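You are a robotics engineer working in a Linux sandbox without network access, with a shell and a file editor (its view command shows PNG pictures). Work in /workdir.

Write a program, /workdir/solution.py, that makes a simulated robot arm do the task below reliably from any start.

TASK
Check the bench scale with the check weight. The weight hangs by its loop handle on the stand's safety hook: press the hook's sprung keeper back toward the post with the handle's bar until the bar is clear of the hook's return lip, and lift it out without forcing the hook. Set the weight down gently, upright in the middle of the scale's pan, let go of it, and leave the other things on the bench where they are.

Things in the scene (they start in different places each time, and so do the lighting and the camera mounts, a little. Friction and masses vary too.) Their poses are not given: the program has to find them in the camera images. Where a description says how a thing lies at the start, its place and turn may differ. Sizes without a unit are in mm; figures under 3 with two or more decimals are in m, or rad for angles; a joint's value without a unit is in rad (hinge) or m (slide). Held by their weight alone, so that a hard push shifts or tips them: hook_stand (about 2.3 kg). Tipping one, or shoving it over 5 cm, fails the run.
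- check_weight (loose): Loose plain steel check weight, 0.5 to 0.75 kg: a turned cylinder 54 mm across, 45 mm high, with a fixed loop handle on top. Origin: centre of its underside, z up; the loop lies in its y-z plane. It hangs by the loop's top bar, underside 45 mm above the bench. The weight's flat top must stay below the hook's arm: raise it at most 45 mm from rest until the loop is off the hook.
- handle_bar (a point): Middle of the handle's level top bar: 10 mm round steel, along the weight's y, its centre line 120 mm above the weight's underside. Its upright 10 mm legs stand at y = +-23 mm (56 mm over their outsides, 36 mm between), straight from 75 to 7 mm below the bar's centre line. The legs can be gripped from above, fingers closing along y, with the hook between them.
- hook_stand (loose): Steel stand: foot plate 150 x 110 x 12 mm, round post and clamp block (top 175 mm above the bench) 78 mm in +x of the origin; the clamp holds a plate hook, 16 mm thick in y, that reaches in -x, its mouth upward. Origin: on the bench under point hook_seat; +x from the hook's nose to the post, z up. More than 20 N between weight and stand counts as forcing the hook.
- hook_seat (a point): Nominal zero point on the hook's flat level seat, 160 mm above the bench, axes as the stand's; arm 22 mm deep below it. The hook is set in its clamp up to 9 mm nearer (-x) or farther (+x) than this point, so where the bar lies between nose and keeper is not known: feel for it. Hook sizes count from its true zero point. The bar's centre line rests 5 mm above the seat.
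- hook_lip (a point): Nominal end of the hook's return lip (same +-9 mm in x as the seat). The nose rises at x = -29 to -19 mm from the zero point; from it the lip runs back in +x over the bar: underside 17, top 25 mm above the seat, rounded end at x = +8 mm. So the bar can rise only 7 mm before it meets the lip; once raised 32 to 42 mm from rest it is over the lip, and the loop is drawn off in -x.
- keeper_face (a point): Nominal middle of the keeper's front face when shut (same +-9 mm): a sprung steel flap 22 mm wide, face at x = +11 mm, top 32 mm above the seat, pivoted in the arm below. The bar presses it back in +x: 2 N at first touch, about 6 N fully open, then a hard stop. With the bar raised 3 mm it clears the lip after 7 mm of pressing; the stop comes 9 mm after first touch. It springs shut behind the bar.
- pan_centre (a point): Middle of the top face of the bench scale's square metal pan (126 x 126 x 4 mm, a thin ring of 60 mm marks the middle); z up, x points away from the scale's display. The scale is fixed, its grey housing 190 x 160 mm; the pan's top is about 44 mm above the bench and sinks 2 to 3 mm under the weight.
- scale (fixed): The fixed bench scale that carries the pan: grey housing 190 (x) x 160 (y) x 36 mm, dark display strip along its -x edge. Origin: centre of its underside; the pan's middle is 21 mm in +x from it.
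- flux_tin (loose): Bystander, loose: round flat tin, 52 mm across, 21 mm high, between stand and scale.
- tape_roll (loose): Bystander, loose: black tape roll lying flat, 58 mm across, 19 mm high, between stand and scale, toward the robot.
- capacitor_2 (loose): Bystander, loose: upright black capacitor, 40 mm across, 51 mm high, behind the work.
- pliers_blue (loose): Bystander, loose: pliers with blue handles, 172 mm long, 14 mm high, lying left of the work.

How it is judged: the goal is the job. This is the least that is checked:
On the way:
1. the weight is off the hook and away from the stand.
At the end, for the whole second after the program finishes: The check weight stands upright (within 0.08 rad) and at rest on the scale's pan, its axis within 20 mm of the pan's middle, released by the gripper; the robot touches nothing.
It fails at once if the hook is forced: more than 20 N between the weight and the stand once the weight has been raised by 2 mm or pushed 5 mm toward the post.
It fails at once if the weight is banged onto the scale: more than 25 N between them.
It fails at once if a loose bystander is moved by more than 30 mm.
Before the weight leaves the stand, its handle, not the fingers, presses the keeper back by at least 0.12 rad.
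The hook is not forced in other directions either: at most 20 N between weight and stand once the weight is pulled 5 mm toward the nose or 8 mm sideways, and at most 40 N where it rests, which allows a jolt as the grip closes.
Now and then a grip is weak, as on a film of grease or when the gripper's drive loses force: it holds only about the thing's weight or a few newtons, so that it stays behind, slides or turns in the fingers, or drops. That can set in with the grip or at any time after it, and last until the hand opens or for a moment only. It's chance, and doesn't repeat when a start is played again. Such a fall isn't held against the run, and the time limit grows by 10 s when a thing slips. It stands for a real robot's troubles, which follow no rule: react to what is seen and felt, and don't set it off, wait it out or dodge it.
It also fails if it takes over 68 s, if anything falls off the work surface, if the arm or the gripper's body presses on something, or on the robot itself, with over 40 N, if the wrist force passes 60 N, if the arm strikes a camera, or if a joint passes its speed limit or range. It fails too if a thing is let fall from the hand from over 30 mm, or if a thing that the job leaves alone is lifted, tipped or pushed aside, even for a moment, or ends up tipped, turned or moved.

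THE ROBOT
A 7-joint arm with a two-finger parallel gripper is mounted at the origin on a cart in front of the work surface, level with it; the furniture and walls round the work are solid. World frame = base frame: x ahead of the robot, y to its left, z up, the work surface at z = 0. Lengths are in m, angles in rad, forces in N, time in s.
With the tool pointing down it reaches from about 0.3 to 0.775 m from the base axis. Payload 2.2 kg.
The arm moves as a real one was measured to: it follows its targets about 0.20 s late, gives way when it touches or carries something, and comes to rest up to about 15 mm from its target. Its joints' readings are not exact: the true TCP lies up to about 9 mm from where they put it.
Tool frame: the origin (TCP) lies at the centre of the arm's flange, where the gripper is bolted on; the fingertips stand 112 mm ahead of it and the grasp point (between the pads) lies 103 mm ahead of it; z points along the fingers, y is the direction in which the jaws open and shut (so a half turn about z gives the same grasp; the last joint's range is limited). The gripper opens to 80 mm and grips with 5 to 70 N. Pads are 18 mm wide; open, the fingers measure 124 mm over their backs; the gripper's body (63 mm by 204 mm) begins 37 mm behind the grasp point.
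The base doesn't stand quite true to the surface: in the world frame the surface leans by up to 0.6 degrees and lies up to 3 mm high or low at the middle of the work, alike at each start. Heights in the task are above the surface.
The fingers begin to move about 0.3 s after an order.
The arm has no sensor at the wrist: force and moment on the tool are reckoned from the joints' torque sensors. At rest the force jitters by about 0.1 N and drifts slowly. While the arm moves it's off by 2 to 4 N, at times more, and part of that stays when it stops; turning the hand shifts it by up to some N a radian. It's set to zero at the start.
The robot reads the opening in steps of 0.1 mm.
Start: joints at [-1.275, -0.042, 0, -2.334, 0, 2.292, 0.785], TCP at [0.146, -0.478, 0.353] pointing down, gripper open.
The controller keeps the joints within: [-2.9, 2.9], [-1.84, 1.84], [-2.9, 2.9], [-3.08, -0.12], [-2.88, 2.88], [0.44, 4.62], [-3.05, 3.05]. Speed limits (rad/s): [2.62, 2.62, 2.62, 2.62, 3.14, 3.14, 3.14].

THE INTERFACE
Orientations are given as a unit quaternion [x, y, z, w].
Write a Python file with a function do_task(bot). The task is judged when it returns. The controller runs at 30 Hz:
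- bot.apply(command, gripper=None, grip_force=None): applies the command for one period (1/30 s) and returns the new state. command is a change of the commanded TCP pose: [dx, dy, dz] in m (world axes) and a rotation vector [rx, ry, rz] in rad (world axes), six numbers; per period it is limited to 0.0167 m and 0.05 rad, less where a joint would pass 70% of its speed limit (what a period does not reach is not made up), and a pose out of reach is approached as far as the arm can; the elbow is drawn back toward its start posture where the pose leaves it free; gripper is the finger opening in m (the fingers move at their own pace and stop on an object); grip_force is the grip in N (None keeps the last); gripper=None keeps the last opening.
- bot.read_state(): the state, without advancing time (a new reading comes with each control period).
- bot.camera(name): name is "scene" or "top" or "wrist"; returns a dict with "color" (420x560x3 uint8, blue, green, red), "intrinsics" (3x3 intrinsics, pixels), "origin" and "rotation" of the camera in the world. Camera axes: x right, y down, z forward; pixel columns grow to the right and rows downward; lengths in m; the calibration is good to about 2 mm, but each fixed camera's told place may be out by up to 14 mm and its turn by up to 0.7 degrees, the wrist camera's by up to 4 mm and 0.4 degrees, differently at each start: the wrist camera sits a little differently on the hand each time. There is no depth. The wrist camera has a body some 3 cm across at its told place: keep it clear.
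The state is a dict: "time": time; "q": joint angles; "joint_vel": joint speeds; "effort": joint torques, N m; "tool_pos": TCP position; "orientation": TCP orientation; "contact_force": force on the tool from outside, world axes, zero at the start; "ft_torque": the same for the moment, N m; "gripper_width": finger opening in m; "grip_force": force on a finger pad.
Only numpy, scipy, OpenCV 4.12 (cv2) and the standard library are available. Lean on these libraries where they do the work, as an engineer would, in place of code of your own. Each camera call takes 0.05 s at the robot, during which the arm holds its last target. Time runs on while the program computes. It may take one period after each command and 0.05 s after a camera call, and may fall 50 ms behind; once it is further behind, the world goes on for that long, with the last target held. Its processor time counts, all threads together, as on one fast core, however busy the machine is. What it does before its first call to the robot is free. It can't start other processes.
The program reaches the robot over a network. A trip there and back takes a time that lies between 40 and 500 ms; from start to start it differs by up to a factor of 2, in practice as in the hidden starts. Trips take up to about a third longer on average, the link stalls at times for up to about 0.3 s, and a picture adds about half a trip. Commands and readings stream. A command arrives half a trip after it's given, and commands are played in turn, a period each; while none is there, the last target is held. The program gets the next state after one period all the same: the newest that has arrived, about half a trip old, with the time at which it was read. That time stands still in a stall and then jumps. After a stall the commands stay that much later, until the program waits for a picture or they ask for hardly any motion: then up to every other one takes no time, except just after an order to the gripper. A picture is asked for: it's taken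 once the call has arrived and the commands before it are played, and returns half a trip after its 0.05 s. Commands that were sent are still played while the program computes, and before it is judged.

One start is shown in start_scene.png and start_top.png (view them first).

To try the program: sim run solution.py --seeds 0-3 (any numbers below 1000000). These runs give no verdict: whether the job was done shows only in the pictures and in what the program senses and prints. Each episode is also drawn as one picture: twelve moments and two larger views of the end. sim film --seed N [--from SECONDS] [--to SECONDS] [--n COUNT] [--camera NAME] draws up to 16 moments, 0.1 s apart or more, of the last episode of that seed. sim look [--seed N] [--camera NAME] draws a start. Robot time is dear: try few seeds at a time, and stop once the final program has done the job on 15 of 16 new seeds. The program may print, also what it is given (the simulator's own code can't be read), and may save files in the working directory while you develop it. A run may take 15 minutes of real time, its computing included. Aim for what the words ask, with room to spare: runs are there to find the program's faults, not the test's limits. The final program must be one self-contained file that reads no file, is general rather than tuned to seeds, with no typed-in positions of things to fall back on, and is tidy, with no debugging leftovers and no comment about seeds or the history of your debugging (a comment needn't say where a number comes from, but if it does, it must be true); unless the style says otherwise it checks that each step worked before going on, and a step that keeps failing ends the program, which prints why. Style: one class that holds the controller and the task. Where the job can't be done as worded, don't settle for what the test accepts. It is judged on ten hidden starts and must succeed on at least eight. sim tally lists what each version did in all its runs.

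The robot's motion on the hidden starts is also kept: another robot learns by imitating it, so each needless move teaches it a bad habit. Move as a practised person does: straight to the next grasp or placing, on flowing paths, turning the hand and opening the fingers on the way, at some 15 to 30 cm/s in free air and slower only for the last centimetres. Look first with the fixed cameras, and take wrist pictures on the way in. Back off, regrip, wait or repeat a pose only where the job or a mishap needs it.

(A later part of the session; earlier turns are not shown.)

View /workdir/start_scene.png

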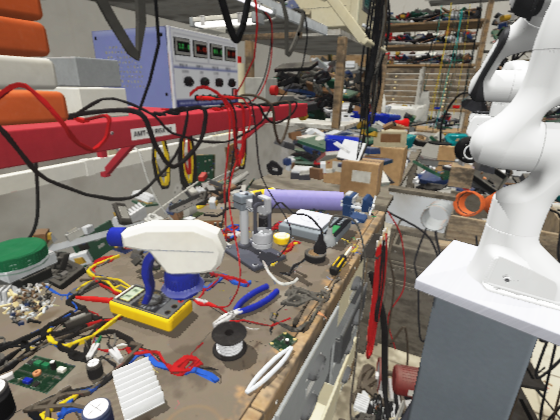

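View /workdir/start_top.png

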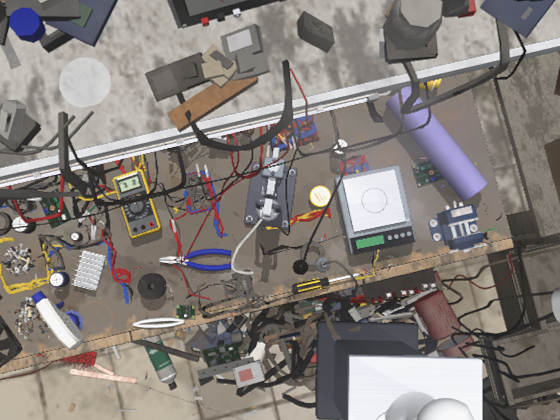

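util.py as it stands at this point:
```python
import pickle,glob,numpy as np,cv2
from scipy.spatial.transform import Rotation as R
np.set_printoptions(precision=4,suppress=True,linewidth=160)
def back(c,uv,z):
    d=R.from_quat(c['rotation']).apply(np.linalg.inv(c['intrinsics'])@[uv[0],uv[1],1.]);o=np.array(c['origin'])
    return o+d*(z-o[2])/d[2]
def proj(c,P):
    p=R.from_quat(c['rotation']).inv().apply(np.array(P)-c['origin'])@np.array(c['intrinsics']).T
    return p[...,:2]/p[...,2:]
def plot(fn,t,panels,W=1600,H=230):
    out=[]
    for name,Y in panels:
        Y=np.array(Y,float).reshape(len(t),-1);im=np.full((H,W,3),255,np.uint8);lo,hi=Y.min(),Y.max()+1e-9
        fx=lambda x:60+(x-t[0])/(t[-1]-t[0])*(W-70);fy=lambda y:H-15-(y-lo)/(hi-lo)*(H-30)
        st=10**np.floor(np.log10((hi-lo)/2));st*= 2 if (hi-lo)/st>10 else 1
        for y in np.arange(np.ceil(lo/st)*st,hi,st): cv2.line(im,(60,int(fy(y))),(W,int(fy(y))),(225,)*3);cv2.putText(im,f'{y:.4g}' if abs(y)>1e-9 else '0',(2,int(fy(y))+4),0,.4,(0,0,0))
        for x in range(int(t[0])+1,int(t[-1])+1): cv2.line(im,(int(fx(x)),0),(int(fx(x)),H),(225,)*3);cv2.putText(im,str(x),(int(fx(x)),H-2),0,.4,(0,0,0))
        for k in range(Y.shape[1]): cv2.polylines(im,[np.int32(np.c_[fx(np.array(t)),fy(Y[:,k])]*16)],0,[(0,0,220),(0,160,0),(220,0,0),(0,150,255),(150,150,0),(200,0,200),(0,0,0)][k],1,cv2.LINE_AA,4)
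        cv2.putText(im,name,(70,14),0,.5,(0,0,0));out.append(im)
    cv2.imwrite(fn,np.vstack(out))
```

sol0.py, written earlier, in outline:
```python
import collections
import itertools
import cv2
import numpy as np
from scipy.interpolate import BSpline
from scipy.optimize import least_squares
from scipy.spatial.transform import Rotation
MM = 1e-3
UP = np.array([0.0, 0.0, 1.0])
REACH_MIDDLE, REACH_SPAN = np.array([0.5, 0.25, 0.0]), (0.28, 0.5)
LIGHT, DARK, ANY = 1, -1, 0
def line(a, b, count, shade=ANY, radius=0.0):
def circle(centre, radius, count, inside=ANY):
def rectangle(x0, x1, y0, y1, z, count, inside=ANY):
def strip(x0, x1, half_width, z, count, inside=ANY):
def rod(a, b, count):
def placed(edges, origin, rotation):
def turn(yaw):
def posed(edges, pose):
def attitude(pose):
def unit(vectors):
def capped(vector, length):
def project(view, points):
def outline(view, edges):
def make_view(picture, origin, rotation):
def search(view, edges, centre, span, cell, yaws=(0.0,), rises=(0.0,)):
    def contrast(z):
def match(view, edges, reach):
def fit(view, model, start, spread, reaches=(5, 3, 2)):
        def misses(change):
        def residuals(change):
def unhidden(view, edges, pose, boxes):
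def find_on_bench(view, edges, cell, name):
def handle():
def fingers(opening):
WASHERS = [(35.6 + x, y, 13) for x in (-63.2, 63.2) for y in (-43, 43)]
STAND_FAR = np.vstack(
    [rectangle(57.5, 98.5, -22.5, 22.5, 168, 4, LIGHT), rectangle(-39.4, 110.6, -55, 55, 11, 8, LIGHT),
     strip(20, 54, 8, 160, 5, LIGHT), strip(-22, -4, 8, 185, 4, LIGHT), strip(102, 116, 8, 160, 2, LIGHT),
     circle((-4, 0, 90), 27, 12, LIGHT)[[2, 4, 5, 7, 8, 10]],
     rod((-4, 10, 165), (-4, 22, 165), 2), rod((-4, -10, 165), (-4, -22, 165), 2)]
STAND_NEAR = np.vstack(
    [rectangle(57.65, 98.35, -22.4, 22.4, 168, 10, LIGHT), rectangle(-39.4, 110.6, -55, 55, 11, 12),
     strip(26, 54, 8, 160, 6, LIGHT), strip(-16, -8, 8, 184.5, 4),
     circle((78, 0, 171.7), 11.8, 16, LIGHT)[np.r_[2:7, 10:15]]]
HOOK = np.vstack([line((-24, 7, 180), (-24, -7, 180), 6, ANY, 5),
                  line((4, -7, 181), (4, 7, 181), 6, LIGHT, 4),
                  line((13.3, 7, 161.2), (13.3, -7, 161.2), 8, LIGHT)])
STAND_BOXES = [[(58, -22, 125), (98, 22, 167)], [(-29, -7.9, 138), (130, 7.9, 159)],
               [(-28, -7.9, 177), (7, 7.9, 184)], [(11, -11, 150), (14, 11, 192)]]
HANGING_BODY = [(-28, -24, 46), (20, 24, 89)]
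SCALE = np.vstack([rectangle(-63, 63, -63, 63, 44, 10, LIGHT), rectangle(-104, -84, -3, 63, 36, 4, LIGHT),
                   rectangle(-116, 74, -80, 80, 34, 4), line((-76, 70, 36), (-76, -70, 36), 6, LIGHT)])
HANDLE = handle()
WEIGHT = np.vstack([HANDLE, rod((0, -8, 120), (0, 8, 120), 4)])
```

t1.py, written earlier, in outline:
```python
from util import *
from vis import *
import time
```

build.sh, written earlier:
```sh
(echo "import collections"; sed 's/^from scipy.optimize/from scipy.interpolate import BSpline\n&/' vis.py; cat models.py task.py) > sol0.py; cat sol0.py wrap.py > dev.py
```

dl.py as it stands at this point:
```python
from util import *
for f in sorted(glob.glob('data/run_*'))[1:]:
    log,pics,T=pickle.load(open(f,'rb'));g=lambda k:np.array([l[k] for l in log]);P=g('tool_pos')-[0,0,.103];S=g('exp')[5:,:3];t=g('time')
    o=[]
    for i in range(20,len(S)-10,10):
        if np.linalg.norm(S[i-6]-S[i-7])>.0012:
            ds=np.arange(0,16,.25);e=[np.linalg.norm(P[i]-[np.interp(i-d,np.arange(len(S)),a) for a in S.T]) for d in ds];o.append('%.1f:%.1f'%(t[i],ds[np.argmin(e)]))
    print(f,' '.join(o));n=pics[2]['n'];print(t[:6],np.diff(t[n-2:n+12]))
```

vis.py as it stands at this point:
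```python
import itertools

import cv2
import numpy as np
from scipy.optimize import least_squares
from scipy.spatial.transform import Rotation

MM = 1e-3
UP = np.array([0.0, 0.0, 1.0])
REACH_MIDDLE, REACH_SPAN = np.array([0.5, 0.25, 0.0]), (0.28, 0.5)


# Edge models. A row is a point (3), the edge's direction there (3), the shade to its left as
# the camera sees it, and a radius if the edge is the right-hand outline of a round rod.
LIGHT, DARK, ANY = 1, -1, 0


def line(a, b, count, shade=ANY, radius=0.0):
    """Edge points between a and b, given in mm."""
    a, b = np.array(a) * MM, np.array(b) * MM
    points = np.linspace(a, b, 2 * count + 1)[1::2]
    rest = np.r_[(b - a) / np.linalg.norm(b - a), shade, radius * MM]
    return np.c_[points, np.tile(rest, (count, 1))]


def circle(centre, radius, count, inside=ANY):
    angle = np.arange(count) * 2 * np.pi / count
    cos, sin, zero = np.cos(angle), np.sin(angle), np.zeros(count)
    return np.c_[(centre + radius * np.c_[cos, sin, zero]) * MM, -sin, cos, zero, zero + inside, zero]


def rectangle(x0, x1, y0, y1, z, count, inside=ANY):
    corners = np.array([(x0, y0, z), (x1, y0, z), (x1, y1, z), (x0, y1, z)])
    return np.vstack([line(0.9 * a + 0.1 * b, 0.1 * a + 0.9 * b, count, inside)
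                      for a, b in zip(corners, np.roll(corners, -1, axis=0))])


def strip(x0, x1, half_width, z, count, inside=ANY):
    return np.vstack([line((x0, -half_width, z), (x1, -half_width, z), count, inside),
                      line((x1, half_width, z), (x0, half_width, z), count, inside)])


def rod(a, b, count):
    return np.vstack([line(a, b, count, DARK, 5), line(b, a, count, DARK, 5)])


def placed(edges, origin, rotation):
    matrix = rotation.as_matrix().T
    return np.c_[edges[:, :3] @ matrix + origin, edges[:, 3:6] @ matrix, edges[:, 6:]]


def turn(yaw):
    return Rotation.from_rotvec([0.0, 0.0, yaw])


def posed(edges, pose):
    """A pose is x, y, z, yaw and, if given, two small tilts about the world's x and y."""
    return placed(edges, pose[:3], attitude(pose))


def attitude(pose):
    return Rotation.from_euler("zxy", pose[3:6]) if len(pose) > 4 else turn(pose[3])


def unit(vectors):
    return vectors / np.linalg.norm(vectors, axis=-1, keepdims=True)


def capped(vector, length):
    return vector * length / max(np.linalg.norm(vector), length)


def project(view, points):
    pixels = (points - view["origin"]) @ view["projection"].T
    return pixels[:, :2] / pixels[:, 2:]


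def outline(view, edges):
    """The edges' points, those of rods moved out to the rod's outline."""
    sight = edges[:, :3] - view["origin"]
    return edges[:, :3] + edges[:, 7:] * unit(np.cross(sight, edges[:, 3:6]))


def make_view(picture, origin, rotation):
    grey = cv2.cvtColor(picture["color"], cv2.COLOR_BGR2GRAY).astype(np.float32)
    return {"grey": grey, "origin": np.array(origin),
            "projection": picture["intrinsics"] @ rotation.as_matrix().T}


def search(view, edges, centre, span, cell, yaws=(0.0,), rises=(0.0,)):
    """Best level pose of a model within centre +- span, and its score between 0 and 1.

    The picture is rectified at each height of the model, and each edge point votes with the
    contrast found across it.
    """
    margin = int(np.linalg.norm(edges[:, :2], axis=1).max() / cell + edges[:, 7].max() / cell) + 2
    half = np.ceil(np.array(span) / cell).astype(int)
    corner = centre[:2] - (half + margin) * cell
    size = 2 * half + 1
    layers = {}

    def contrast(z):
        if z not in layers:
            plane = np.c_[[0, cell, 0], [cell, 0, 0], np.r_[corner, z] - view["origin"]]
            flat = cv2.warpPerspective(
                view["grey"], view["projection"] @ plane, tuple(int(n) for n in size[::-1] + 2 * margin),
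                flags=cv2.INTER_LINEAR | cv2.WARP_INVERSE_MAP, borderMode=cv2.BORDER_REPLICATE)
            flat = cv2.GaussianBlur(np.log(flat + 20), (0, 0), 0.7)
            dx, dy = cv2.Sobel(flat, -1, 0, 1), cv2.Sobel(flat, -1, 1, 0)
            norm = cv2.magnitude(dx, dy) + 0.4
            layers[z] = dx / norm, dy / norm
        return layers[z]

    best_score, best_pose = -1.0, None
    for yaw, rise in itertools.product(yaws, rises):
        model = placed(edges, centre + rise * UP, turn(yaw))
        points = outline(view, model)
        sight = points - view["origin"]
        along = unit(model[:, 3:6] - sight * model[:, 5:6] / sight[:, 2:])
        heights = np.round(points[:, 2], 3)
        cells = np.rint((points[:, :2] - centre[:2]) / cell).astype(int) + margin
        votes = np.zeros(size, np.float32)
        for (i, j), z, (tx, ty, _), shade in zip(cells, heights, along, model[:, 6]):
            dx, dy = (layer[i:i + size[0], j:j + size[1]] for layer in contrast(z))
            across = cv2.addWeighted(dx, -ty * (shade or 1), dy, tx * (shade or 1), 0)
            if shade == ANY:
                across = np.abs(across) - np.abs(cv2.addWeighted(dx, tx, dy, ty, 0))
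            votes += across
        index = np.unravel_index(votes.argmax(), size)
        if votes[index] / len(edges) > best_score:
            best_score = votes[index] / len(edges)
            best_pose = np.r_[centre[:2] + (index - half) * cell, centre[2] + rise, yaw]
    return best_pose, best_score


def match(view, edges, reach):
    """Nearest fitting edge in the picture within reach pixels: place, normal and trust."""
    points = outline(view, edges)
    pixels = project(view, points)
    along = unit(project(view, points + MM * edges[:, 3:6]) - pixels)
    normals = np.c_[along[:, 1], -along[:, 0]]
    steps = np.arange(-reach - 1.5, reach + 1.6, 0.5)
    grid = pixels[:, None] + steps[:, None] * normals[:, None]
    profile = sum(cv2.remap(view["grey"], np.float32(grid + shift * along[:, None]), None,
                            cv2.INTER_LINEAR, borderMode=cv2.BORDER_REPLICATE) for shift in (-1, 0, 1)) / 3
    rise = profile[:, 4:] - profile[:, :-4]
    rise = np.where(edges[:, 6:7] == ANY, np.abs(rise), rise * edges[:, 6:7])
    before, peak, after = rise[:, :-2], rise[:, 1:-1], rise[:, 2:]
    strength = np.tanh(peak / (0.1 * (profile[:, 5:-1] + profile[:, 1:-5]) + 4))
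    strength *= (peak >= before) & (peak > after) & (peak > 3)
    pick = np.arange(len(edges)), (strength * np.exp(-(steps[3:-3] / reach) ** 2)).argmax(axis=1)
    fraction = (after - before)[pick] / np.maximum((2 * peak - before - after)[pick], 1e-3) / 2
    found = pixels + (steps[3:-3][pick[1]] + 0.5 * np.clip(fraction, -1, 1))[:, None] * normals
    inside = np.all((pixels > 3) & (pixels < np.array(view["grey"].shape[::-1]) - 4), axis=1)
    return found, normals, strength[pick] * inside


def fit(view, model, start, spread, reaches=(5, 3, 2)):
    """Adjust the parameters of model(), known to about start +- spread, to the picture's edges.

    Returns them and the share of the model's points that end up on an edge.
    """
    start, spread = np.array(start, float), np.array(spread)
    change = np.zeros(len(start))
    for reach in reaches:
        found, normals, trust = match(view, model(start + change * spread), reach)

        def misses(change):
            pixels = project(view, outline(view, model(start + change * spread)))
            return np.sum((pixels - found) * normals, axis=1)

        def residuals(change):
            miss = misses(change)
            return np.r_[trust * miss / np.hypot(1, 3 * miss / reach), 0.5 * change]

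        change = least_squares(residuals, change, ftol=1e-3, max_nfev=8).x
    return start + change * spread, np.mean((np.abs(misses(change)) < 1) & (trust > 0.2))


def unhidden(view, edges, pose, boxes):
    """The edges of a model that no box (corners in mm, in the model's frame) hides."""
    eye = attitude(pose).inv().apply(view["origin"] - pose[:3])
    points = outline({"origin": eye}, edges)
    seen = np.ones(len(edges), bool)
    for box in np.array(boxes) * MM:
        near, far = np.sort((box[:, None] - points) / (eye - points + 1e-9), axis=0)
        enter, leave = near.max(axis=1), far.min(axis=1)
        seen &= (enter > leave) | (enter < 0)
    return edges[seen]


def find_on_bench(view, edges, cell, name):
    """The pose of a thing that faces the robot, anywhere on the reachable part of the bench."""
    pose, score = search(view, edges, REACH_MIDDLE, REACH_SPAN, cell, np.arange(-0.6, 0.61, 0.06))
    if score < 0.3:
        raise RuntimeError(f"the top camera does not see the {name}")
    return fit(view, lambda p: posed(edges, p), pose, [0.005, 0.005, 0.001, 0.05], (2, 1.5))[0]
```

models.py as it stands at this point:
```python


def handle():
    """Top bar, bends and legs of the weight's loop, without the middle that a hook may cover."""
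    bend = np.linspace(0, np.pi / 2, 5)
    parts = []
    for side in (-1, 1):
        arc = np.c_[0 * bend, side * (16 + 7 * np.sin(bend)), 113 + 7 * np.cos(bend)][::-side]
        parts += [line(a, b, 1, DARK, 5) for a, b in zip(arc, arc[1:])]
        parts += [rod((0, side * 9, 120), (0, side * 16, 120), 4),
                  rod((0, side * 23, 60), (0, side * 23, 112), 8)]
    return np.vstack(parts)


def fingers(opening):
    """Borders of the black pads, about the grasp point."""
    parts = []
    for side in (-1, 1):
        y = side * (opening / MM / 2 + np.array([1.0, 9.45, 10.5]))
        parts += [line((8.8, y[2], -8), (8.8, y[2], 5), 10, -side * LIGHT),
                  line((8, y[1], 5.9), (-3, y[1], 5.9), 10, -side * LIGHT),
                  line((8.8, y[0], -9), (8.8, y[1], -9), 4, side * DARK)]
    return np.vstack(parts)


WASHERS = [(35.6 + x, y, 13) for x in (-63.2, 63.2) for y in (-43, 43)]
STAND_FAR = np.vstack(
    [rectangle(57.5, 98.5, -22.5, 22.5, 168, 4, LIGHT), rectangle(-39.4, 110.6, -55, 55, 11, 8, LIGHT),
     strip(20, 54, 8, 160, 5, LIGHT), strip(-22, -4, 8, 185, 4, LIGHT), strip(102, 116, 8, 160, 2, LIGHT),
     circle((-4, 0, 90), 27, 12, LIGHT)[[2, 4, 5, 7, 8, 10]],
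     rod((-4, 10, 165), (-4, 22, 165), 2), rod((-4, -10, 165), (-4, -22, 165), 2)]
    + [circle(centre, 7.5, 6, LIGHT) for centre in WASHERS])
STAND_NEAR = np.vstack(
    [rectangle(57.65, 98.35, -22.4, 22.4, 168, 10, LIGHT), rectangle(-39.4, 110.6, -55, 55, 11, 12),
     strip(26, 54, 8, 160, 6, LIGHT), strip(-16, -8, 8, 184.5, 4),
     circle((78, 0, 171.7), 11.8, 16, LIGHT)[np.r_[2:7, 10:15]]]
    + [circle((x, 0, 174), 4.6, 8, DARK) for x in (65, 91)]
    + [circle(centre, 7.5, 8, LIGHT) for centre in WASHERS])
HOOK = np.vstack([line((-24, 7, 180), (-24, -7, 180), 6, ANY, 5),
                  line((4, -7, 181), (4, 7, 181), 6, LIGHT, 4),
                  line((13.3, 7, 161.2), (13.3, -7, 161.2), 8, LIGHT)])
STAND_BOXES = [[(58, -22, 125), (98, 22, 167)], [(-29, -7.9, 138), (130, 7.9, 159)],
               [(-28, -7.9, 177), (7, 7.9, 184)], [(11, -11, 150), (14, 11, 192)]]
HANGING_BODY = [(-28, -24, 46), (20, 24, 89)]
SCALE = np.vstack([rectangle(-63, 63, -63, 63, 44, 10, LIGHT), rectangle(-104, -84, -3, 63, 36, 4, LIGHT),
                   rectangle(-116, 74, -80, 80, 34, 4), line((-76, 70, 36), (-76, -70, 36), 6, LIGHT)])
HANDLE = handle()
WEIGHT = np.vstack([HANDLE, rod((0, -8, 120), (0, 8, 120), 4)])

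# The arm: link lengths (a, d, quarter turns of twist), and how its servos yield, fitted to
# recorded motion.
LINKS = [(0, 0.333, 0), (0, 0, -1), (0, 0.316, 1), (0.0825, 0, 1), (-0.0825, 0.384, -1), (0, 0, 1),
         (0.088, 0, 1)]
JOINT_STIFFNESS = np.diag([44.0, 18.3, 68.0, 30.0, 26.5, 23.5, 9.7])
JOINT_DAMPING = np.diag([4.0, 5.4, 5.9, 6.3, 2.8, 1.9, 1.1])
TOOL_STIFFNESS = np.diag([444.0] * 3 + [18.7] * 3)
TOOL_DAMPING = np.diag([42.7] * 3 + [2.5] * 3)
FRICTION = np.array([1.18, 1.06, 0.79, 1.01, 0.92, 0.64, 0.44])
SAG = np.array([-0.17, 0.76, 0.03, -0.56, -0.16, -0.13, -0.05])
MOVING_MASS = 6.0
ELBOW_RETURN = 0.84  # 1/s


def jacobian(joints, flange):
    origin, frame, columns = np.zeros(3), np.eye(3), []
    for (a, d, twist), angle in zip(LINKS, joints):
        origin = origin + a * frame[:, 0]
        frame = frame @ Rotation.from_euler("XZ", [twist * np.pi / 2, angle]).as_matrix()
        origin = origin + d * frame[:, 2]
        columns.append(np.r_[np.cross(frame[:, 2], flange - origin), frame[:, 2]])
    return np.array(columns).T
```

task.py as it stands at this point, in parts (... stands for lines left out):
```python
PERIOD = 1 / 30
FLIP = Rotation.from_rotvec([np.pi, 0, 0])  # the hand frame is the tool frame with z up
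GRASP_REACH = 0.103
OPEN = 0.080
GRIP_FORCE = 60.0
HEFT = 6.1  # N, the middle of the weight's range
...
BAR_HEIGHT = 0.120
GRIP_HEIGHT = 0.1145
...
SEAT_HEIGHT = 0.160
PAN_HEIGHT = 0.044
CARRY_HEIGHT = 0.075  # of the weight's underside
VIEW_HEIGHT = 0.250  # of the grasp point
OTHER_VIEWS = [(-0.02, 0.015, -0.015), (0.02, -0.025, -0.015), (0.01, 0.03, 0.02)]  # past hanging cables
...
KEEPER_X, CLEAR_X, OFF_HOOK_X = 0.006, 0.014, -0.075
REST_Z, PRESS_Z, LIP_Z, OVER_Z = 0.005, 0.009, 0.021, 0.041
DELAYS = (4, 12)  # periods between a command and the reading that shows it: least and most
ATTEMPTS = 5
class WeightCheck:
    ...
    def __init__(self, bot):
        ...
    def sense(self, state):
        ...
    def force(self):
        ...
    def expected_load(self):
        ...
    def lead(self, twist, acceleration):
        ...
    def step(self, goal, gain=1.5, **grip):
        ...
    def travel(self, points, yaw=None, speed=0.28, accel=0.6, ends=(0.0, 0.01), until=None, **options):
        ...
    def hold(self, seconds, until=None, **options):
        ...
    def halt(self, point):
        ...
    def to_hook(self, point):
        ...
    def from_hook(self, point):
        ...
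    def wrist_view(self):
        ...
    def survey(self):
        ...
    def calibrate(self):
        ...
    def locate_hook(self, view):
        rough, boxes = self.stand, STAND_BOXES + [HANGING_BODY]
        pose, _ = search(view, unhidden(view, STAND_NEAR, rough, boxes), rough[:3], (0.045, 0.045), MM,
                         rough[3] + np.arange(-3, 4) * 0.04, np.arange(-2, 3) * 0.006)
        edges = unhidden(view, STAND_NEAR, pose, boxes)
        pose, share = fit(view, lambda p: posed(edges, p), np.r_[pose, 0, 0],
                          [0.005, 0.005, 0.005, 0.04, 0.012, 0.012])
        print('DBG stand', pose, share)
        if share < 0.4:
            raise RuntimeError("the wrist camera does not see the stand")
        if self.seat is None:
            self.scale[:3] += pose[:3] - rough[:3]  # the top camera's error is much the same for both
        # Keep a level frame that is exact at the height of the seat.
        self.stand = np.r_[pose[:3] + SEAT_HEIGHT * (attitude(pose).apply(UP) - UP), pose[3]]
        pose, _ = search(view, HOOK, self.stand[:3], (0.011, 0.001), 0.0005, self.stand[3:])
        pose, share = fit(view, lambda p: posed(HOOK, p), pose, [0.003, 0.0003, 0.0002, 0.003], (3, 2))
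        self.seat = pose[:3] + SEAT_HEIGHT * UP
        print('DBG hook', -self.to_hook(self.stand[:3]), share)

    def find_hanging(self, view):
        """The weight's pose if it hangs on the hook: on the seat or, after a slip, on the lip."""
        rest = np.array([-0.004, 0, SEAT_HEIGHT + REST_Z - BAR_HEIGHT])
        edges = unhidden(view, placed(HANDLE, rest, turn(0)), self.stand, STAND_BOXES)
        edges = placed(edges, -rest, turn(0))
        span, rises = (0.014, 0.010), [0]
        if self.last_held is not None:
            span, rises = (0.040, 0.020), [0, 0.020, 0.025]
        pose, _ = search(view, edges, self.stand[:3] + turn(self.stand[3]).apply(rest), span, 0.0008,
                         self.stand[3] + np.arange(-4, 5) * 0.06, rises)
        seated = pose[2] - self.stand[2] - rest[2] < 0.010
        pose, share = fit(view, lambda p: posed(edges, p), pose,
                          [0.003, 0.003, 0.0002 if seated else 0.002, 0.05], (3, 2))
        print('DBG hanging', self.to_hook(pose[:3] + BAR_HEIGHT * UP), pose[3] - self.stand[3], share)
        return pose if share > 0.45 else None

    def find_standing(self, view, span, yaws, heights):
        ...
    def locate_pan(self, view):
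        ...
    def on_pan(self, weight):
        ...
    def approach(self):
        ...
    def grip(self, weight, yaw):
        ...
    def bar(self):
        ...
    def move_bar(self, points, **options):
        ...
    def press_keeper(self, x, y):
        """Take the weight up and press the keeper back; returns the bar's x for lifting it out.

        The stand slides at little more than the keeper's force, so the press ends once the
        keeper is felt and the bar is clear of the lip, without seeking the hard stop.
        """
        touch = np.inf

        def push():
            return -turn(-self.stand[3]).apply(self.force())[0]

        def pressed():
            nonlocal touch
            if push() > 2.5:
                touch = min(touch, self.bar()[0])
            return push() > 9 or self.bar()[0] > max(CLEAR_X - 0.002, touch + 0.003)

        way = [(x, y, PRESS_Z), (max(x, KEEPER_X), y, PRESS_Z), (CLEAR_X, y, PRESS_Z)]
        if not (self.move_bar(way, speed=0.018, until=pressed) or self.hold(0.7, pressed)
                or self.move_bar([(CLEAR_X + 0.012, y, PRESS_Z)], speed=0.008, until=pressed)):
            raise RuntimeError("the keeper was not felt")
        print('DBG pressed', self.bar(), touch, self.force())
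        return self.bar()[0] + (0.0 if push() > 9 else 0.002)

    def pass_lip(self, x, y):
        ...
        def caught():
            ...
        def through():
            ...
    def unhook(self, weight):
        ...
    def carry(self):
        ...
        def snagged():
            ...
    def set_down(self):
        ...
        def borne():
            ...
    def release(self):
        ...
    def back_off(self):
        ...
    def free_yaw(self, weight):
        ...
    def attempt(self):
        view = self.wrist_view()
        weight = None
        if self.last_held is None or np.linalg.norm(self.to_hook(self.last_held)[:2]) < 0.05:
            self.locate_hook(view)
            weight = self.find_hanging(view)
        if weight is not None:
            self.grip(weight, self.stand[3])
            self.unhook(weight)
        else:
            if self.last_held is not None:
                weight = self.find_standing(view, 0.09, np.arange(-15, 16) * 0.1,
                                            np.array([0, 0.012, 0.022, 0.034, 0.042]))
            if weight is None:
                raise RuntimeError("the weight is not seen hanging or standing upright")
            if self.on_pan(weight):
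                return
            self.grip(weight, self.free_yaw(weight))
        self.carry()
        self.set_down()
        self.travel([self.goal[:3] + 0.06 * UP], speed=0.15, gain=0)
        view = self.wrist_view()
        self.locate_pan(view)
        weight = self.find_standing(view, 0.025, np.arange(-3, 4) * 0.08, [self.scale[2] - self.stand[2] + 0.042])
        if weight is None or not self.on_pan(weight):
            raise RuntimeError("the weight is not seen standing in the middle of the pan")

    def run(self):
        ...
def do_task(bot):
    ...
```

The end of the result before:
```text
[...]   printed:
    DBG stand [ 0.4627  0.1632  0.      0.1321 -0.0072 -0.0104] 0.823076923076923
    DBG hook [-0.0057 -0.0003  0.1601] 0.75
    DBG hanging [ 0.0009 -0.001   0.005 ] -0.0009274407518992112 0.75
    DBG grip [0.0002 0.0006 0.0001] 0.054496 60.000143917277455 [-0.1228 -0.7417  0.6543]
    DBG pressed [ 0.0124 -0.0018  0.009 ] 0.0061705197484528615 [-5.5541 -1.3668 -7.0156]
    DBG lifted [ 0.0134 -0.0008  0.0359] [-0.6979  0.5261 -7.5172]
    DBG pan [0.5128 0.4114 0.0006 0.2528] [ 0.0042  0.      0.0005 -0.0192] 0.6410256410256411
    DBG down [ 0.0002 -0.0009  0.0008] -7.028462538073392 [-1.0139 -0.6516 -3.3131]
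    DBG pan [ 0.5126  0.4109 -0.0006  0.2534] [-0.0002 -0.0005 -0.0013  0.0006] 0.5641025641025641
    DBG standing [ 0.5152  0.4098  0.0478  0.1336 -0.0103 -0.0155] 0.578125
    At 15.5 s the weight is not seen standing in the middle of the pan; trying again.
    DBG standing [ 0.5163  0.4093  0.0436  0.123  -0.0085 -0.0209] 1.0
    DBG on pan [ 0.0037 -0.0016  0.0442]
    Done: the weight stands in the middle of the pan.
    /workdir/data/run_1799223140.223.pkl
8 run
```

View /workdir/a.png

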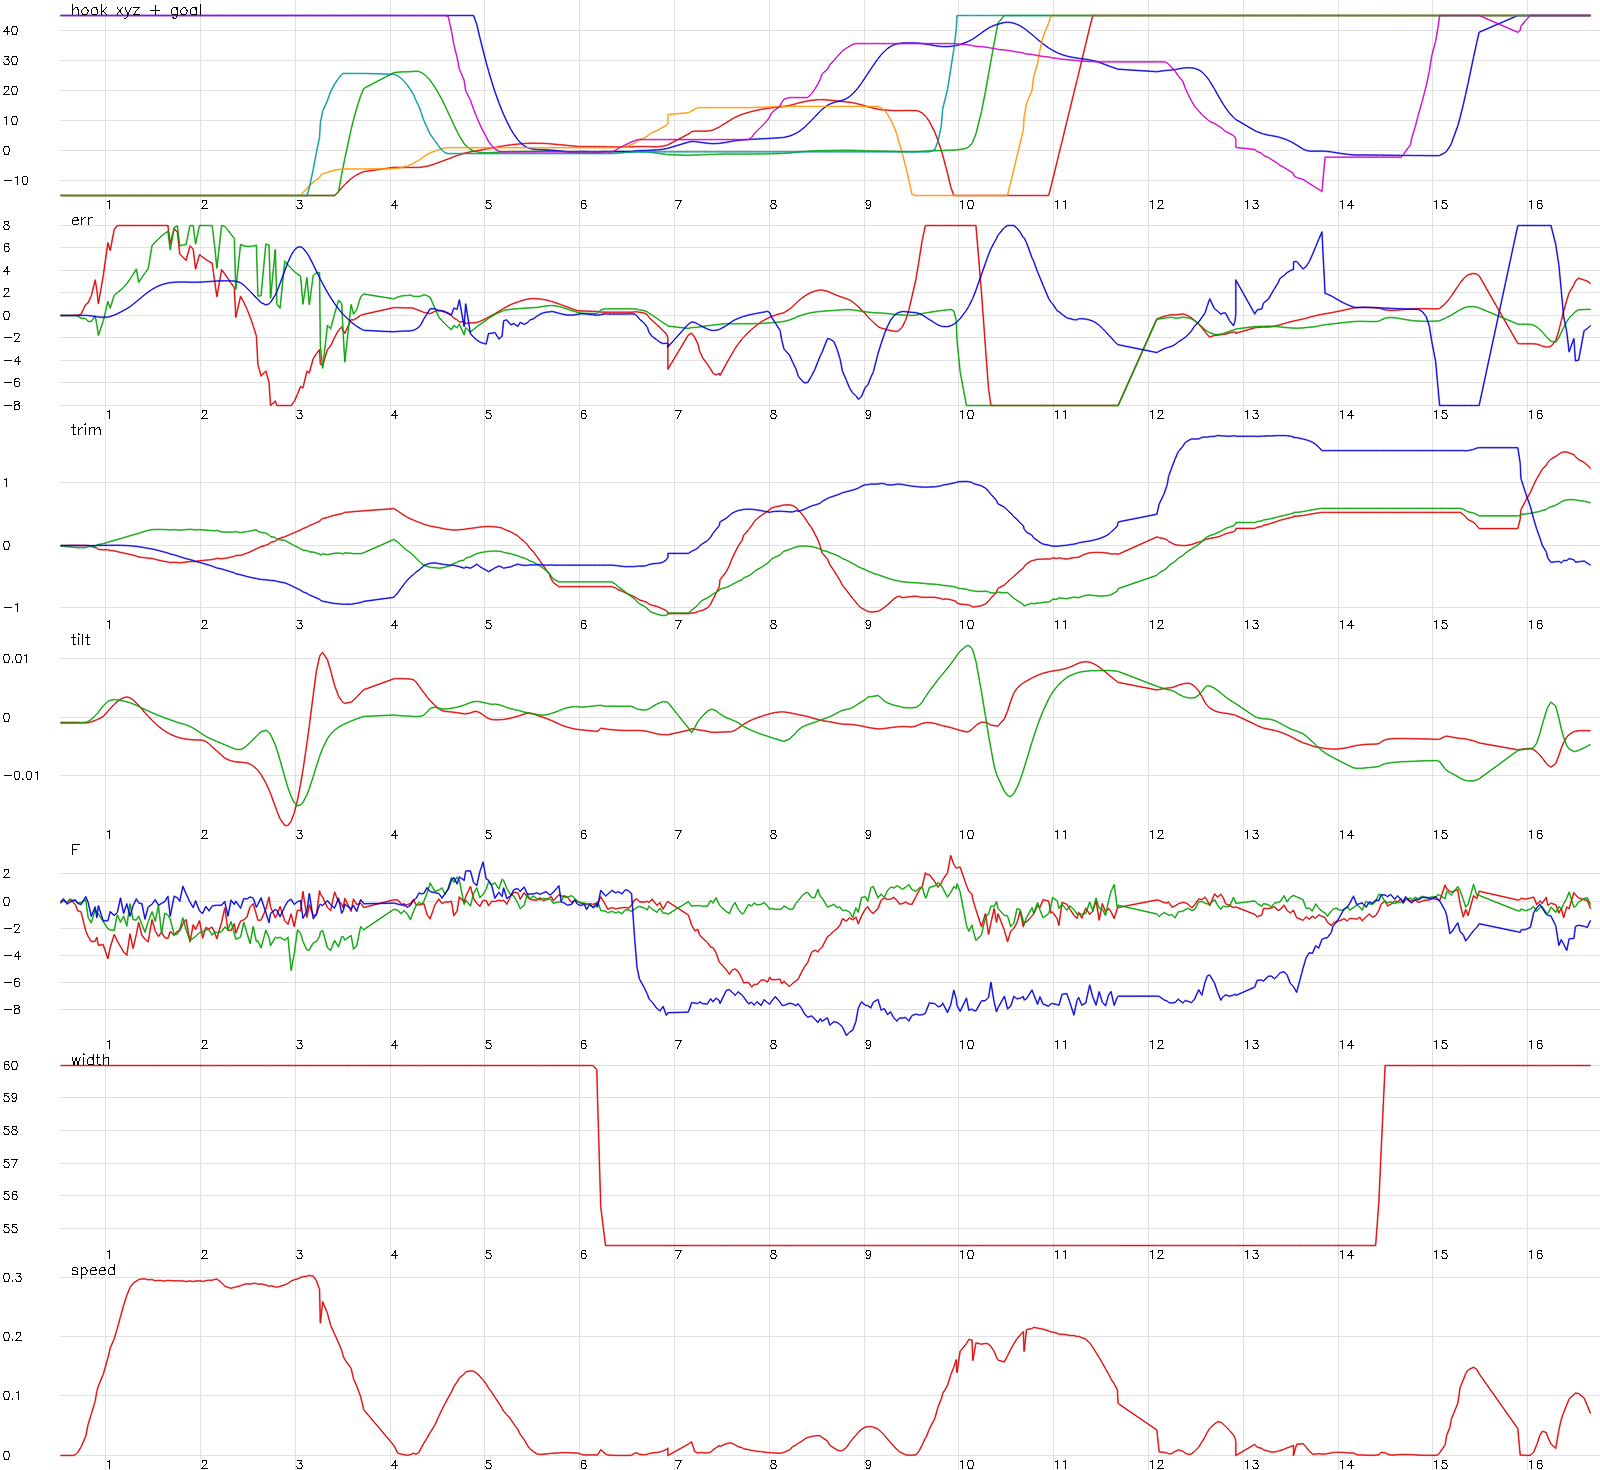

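```bash
cd /workdir; cat > off.py <<'E'
from util import *
import sol0,sys,io,contextlib
from sol0 import *
from t1 import draw
class B:
    def __init__(s,log,pics):s.log=log;s.p=list(pics)
    def read_state(s):return s.log[0]
    def camera(s,n):return s.p.pop(0)
def mk(t,p):
    r=R.from_quat(p['rotation']);return make_view(p,p['origin']-(r*t.mount.inv()).apply(t.mount_error),r)
sol0.print=lambda *a:L.append(a)
A=[];Z=[]
for f in sorted(glob.glob('data/run_*')):
    log,pics,T=pickle.load(open(f,'rb'));t=WeightCheck(B(log,pics));t.survey();t.calibrate();L=[]
    v=mk(t,pics[2]);t.locate_hook(v);w=t.find_hanging(v)
    im=cv2.resize((255*(pics[2]['color']/255)**.6).astype(np.uint8),None,fx=2,fy=2,interpolation=cv2.INTER_CUBIC)
    draw(im,v,posed(HOOK,np.r_[t.seat-[0,0,.16],t.stand[3]]),2,c=(0,255,0))
    if w is not None:draw(im,v,posed(HANDLE,w),2,c=(0,255,255))
    u,y=np.int32(project(v,t.seat[None])[0]*2);im=im[y-150:y+190,u-150:u+150].copy();cv2.putText(im,f[-10:-4],(0,15),0,.6,(0,0,255));A.append(im)
    c=[p for p in pics[3:] if log[p['n']-1]['gripper_width']>.07 and np.linalg.norm(log[p['n']-1]['tool_pos'][:2]-T['scale'][:2])<.02]
    if c:
        p=c[0];v=mk(t,p);t.scale=T['scale'];t.goal=log[p['n']-1]['goal'];t.last_held=t.goal[:3]
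        w=t.check_placed(v) if hasattr(t,'check_placed') else t.find_standing(v,.025,np.arange(-3,4)*.08,[.042])
        im=cv2.resize((255*(p['color']/255)**.6).astype(np.uint8),None,fx=1.5,fy=1.5,interpolation=cv2.INTER_CUBIC);draw(im,v,posed(WEIGHT,[l for l in L if 'standing' in l[0]][-1][1]),1.5,c=(0,255,255));Z.append(im[230:570,330:630])
    print(f[-10:-4],' | '.join(' '.join(str(np.round(x,4)) for x in l[1:]) for l in L if l[0] not in('DBG pan',)).replace('  ',' '))
for n,I in(('a',A),('b',Z)):
    while len(I)%6:I.append(I[0]*0)
    cv2.imwrite(n+'.png',np.vstack([np.hstack(I[i:i+6]) for i in range(0,len(I),6)]))
E
python3 off.py >/dev/null
```

View /workdir/a.png

View /workdir/b.png

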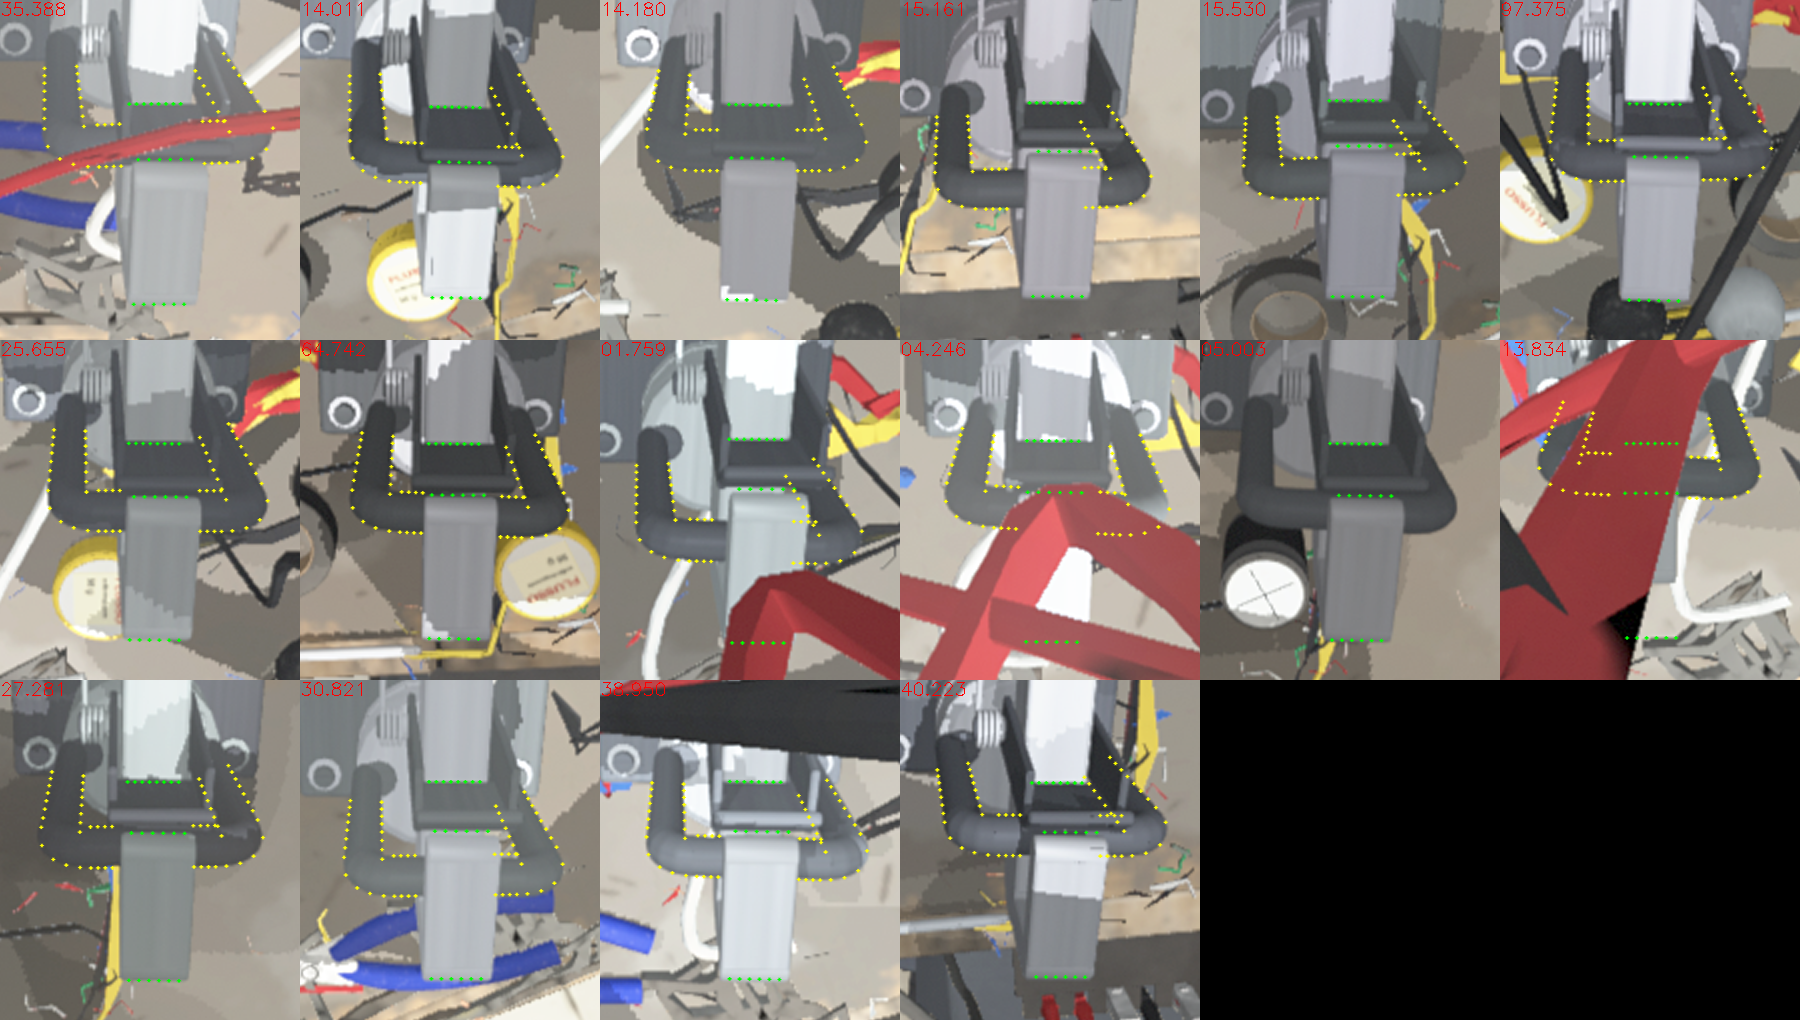

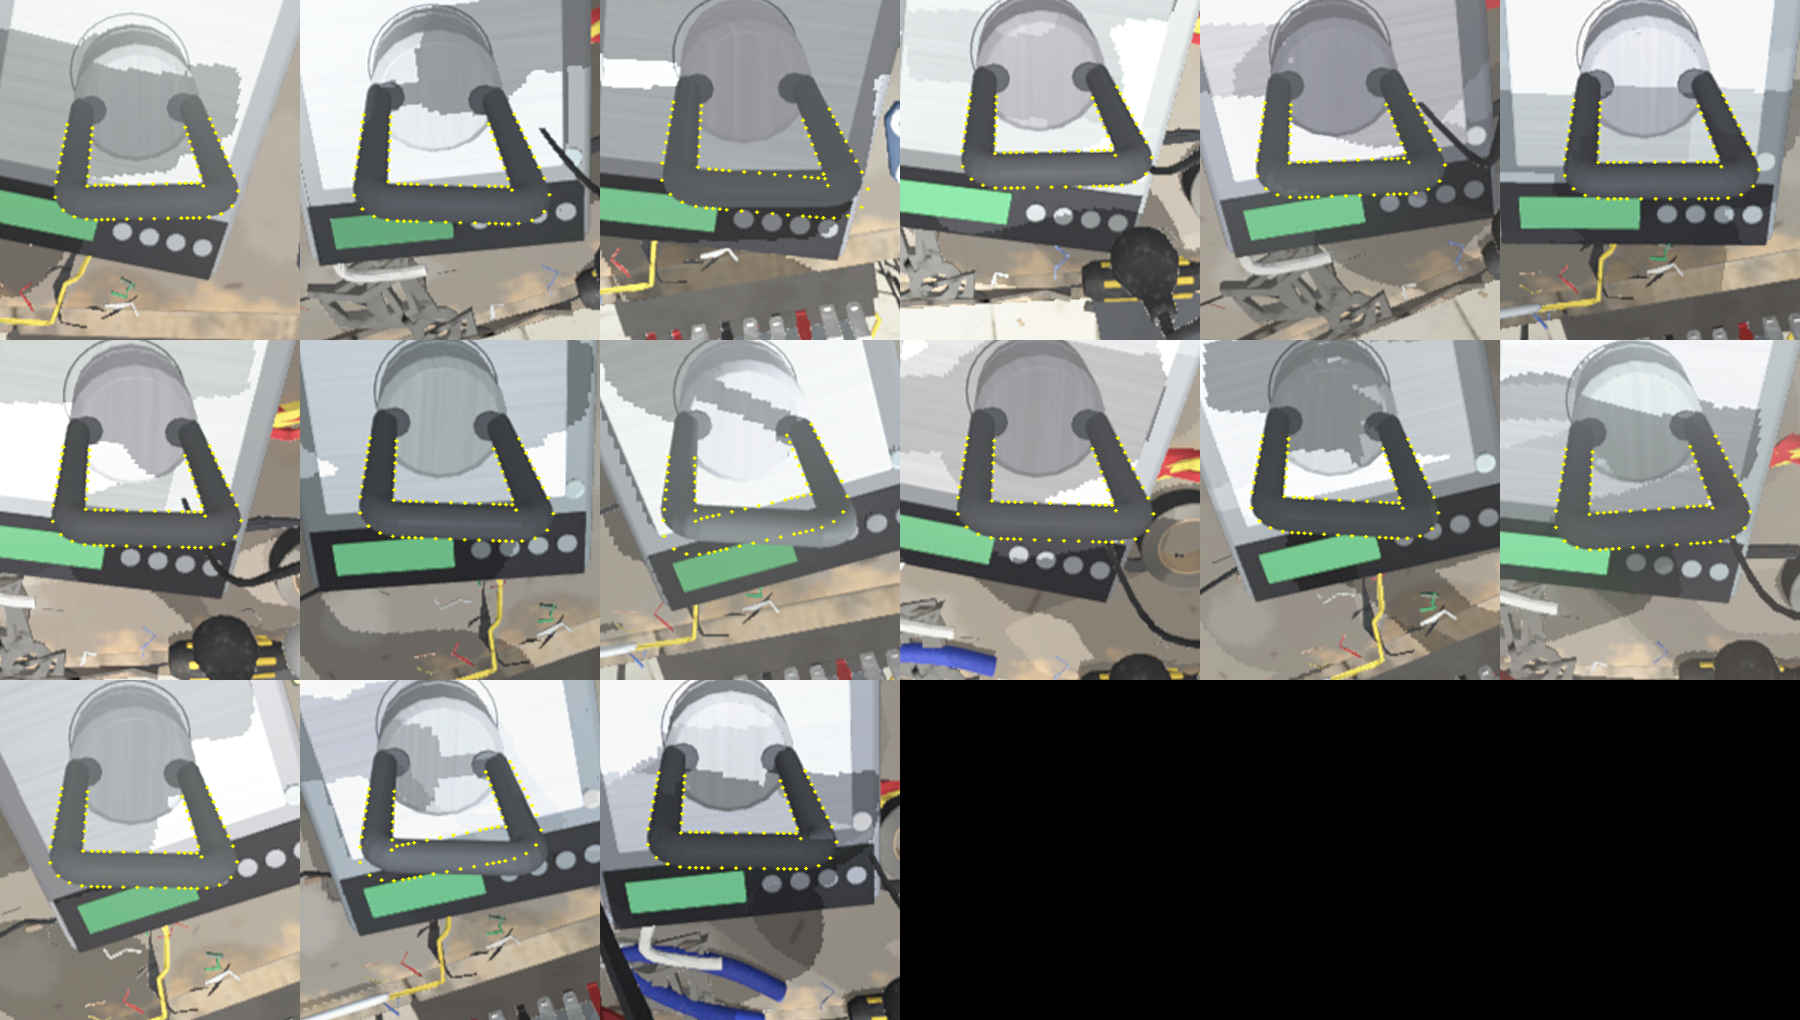

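```bash
cd /workdir; python3 - <<'E'
def rep(a,b):
    global s
    assert a in s,a
    s=s.replace(a,b)
s=open('vis.py').read()
rep("""def rod(a, b, count):
    return np.vstack([line(a, b, count, DARK, 5), line(b, a, count, DARK, 5)])""","""def rod(a, b, count, inside=DARK):
    return np.vstack([line(a, b, count, inside, 5), line(b, a, count, inside, 5)])""")
open('vis.py','w').write(s)
s=open('models.py').read()
rep("line(a, b, 1, DARK, 5)","line(a, b, 1, ANY, 5)");rep("(0, side * 16, 120), 4)","(0, side * 16, 120), 4, ANY)");rep("(0, 8, 120), 4)","(0, 8, 120), 4, ANY)")
rep("line((4, -7, 181), (4, 7, 181), 6, LIGHT, 4)","line((3.4, -7, 181), (3.4, 7, 181), 6, LIGHT, 4)")
open('models.py','w').write(s)
s=open('task.py').read()
rep("span, rises = (0.014, 0.010), [0]","span, yaws, rises = (0.014, 0.010), np.arange(-3, 4) * 0.03, [0]")
rep("span, rises = (0.040, 0.020), [0, 0.020, 0.025]","span, yaws, rises = (0.040, 0.020), np.arange(-6, 7) * 0.04, [0, 0.020, 0.025]")
rep("self.stand[3] + np.arange(-4, 5) * 0.06, rises","self.stand[3] + yaws, rises")
rep("0.025, np.arange(-3, 4) * 0.08,","0.025, np.arange(-3, 4) * 0.04,")
rep("""        self.seat = pose[:3] + SEAT_HEIGHT * UP
        print('DBG hook', -self.to_hook(self.stand[:3]), share)
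""","""        self.seat = pose[:3] + SEAT_HEIGHT * UP
        print('DBG hook', -self.to_hook(self.stand[:3]), share)
        if share < 0.38:
            raise RuntimeError("the wrist camera does not see the hook")
""")
rep("CLEAR_X + 0.012","CLEAR_X + 0.016")
open('task.py','w').write(s)
s=open('off.py').read()
rep("t.locate_hook(v);w=","\n    try:t.locate_hook(v)\n    except RuntimeError:pass\n    w=");rep("4)*.08","4)*.04")
open('off.py','w').write(s)
E
sh build.sh; python3 off.py
```

```text
35.388 [ 0.4826 0.4594 0.0003 0.264 -0.0102 -0.0159] 0.7786 | [-0.0087 0.0013 0.16 ] 0.85 | [ 0.0046 -0.0016 0.005 ] 0.0289 0.814 | [ 0.5451 0.0985 0.0435 0.3049 -0.0126 -0.013 ] 1.0
14.011 [ 0.5669 0.1208 0.0011 -0.1435 -0.0205 -0.0091] 0.8963 | [-0.0035 -0.   0.16 ] 1.0 | [-0.0009 -0.0015 0.005 ] -0.0348 0.9286 | [ 0.4917 0.3678 0.0435 -0.1699 -0.0156 -0.0156] 0.9688
14.180 [ 0.5202 0.3416 -0.0001 0.0405 -0.0103 -0.0131] 0.797 | [-0.007  0.0008 0.16 ] 1.0 | [ 0.0027 -0.0011 0.005 ] 0.0194 0.8372 | [ 0.5206 0.0534 0.044  0.0537 -0.0115 -0.0029] 0.9844
15.161 [ 0.4823 0.0666 -0.0001 0.1714 -0.0139 -0.0049] 0.855 | [ 0.0048 -0.0003 0.16 ] 0.35 | [-0.0092 0.0018 0.005 ] 0.02 0.8837 | [ 0.4722 0.3581 0.0423 0.196 -0.0122 -0.0235] 0.8281
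15.530 [ 0.5496 0.1131 0.0003 -0.2546 -0.0111 -0.0057] 0.6641 | [0.0021 0.   0.16 ] 0.4 | [-0.006 -0.0002 0.0051] 0.0467 0.8511 | [ 0.4882 0.356  0.0436 -0.2095 -0.0083 -0.0137] 0.8594
97.375 [ 0.5038 0.2813 -0.0009 0.0188 -0.0098 -0.0107] 0.8519 | [-0.0041 0.0006 0.1601] 1.0 | [ 0.0001 -0.0021 0.0049] 0.0712 0.8837 | [ 0.5357 0.0804 0.0431 0.0412 -0.0119 -0.0121] 0.9688
25.655 [ 0.5252 0.3381 0.   -0.1687 -0.0128 -0.0114] 0.9179 | [-0.0007 -0.0006 0.1601] 0.85 | [-0.0036 -0.0005 0.005 ] 0.01 0.9767
64.742 [ 0.5054 0.1518 -0.0002 0.1651 -0.0179 -0.0061] 0.8722 | [-0.0006 0.0011 0.1601] 0.95 | [-0.0042 -0.0022 0.005 ] -0.0408 0.8372 | [ 0.4988 0.3552 0.0432 0.1482 -0.0198 -0.013 ] 0.9062
01.759 [ 0.5092 0.386  0.0004 -0.2035 -0.0085 -0.0159] 0.7786 | [0.0072 0.0005 0.16 ] 0.3 | [-0.0122 -0.0005 0.0051] -0.0352 0.8372 | [ 0.5663 0.1013 0.0434 -0.2304 -0.0128 -0.0101] 0.8906
04.246 [ 0.5047 0.3897 0.0014 0.0051 -0.0114 -0.0122] 0.5942 | [-0.0006 0.0005 0.16 ] 0.45 | [-0.0029 -0.0015 0.005 ] -0.0488 0.7647 | [ 0.5309 0.076  0.0438 -0.0421 -0.0114 -0.0055] 0.9219
05.003 [ 0.5919 0.129  0.0009 0.196 -0.0196 -0.0131] 0.7955 | [-0.0009 0.0007 0.16 ] 0.85 | [-0.0029 0.0005 0.005 ] -0.0381 0.8372 | [ 0.526  0.3748 0.0449 0.161 -0.0157 -0.0228] 0.8281
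13.834 [ 0.4955 0.4168 0.0002 -0.2706 -0.0059 -0.0144] 0.5683 | [-0.0114 -0.0021 0.16 ] 0.25 | [0.0064 0.0004 0.0051] -0.0471 0.5893 | [ 0.5602 0.0831 0.0437 -0.3234 -0.0112 -0.0098] 0.9844
27.281 [ 0.5871 0.1174 0.0001 0.2752 -0.021 -0.0057] 0.8421 | [-0.0024 0.0007 0.16 ] 0.65 | [-0.0027 -0.0005 0.005 ] 0.0165 0.7907 | [ 0.5033 0.3854 0.0438 0.361 -0.0152 -0.0204] 0.9844
30.821 [ 0.4295 0.4312 -0.   -0.2152 -0.0056 -0.0176] 0.837 | [0.0059 0.0003 0.1601] 0.7 | [-0.0097 -0.0008 0.005 ] 0.005 0.9318 | [ 0.5679 0.0813 0.0436 -0.2237 -0.0107 -0.0054] 0.9688
38.950 [ 0.477  0.407 -0.0003 -0.1669 -0.0078 -0.0188] 0.6165 | [ 0.0001 -0.0005 0.16 ] 0.65 | [-0.0049 -0.0015 0.005 ] -0.018 0.8409 | [ 0.5397 0.0792 0.0431 -0.1779 -0.0127 -0.0114] 0.9688
40.223 [ 0.4628 0.1631 0.   0.132 -0.0072 -0.0104] 0.8231 | [-0.006 -0.0002 0.1601] 0.9 | [ 0.0014 -0.001  0.005 ] -0.008 0.7273 | [ 0.5141 0.4102 0.0451 0.2115 -0.0091 -0.011 ] 0.7656
```

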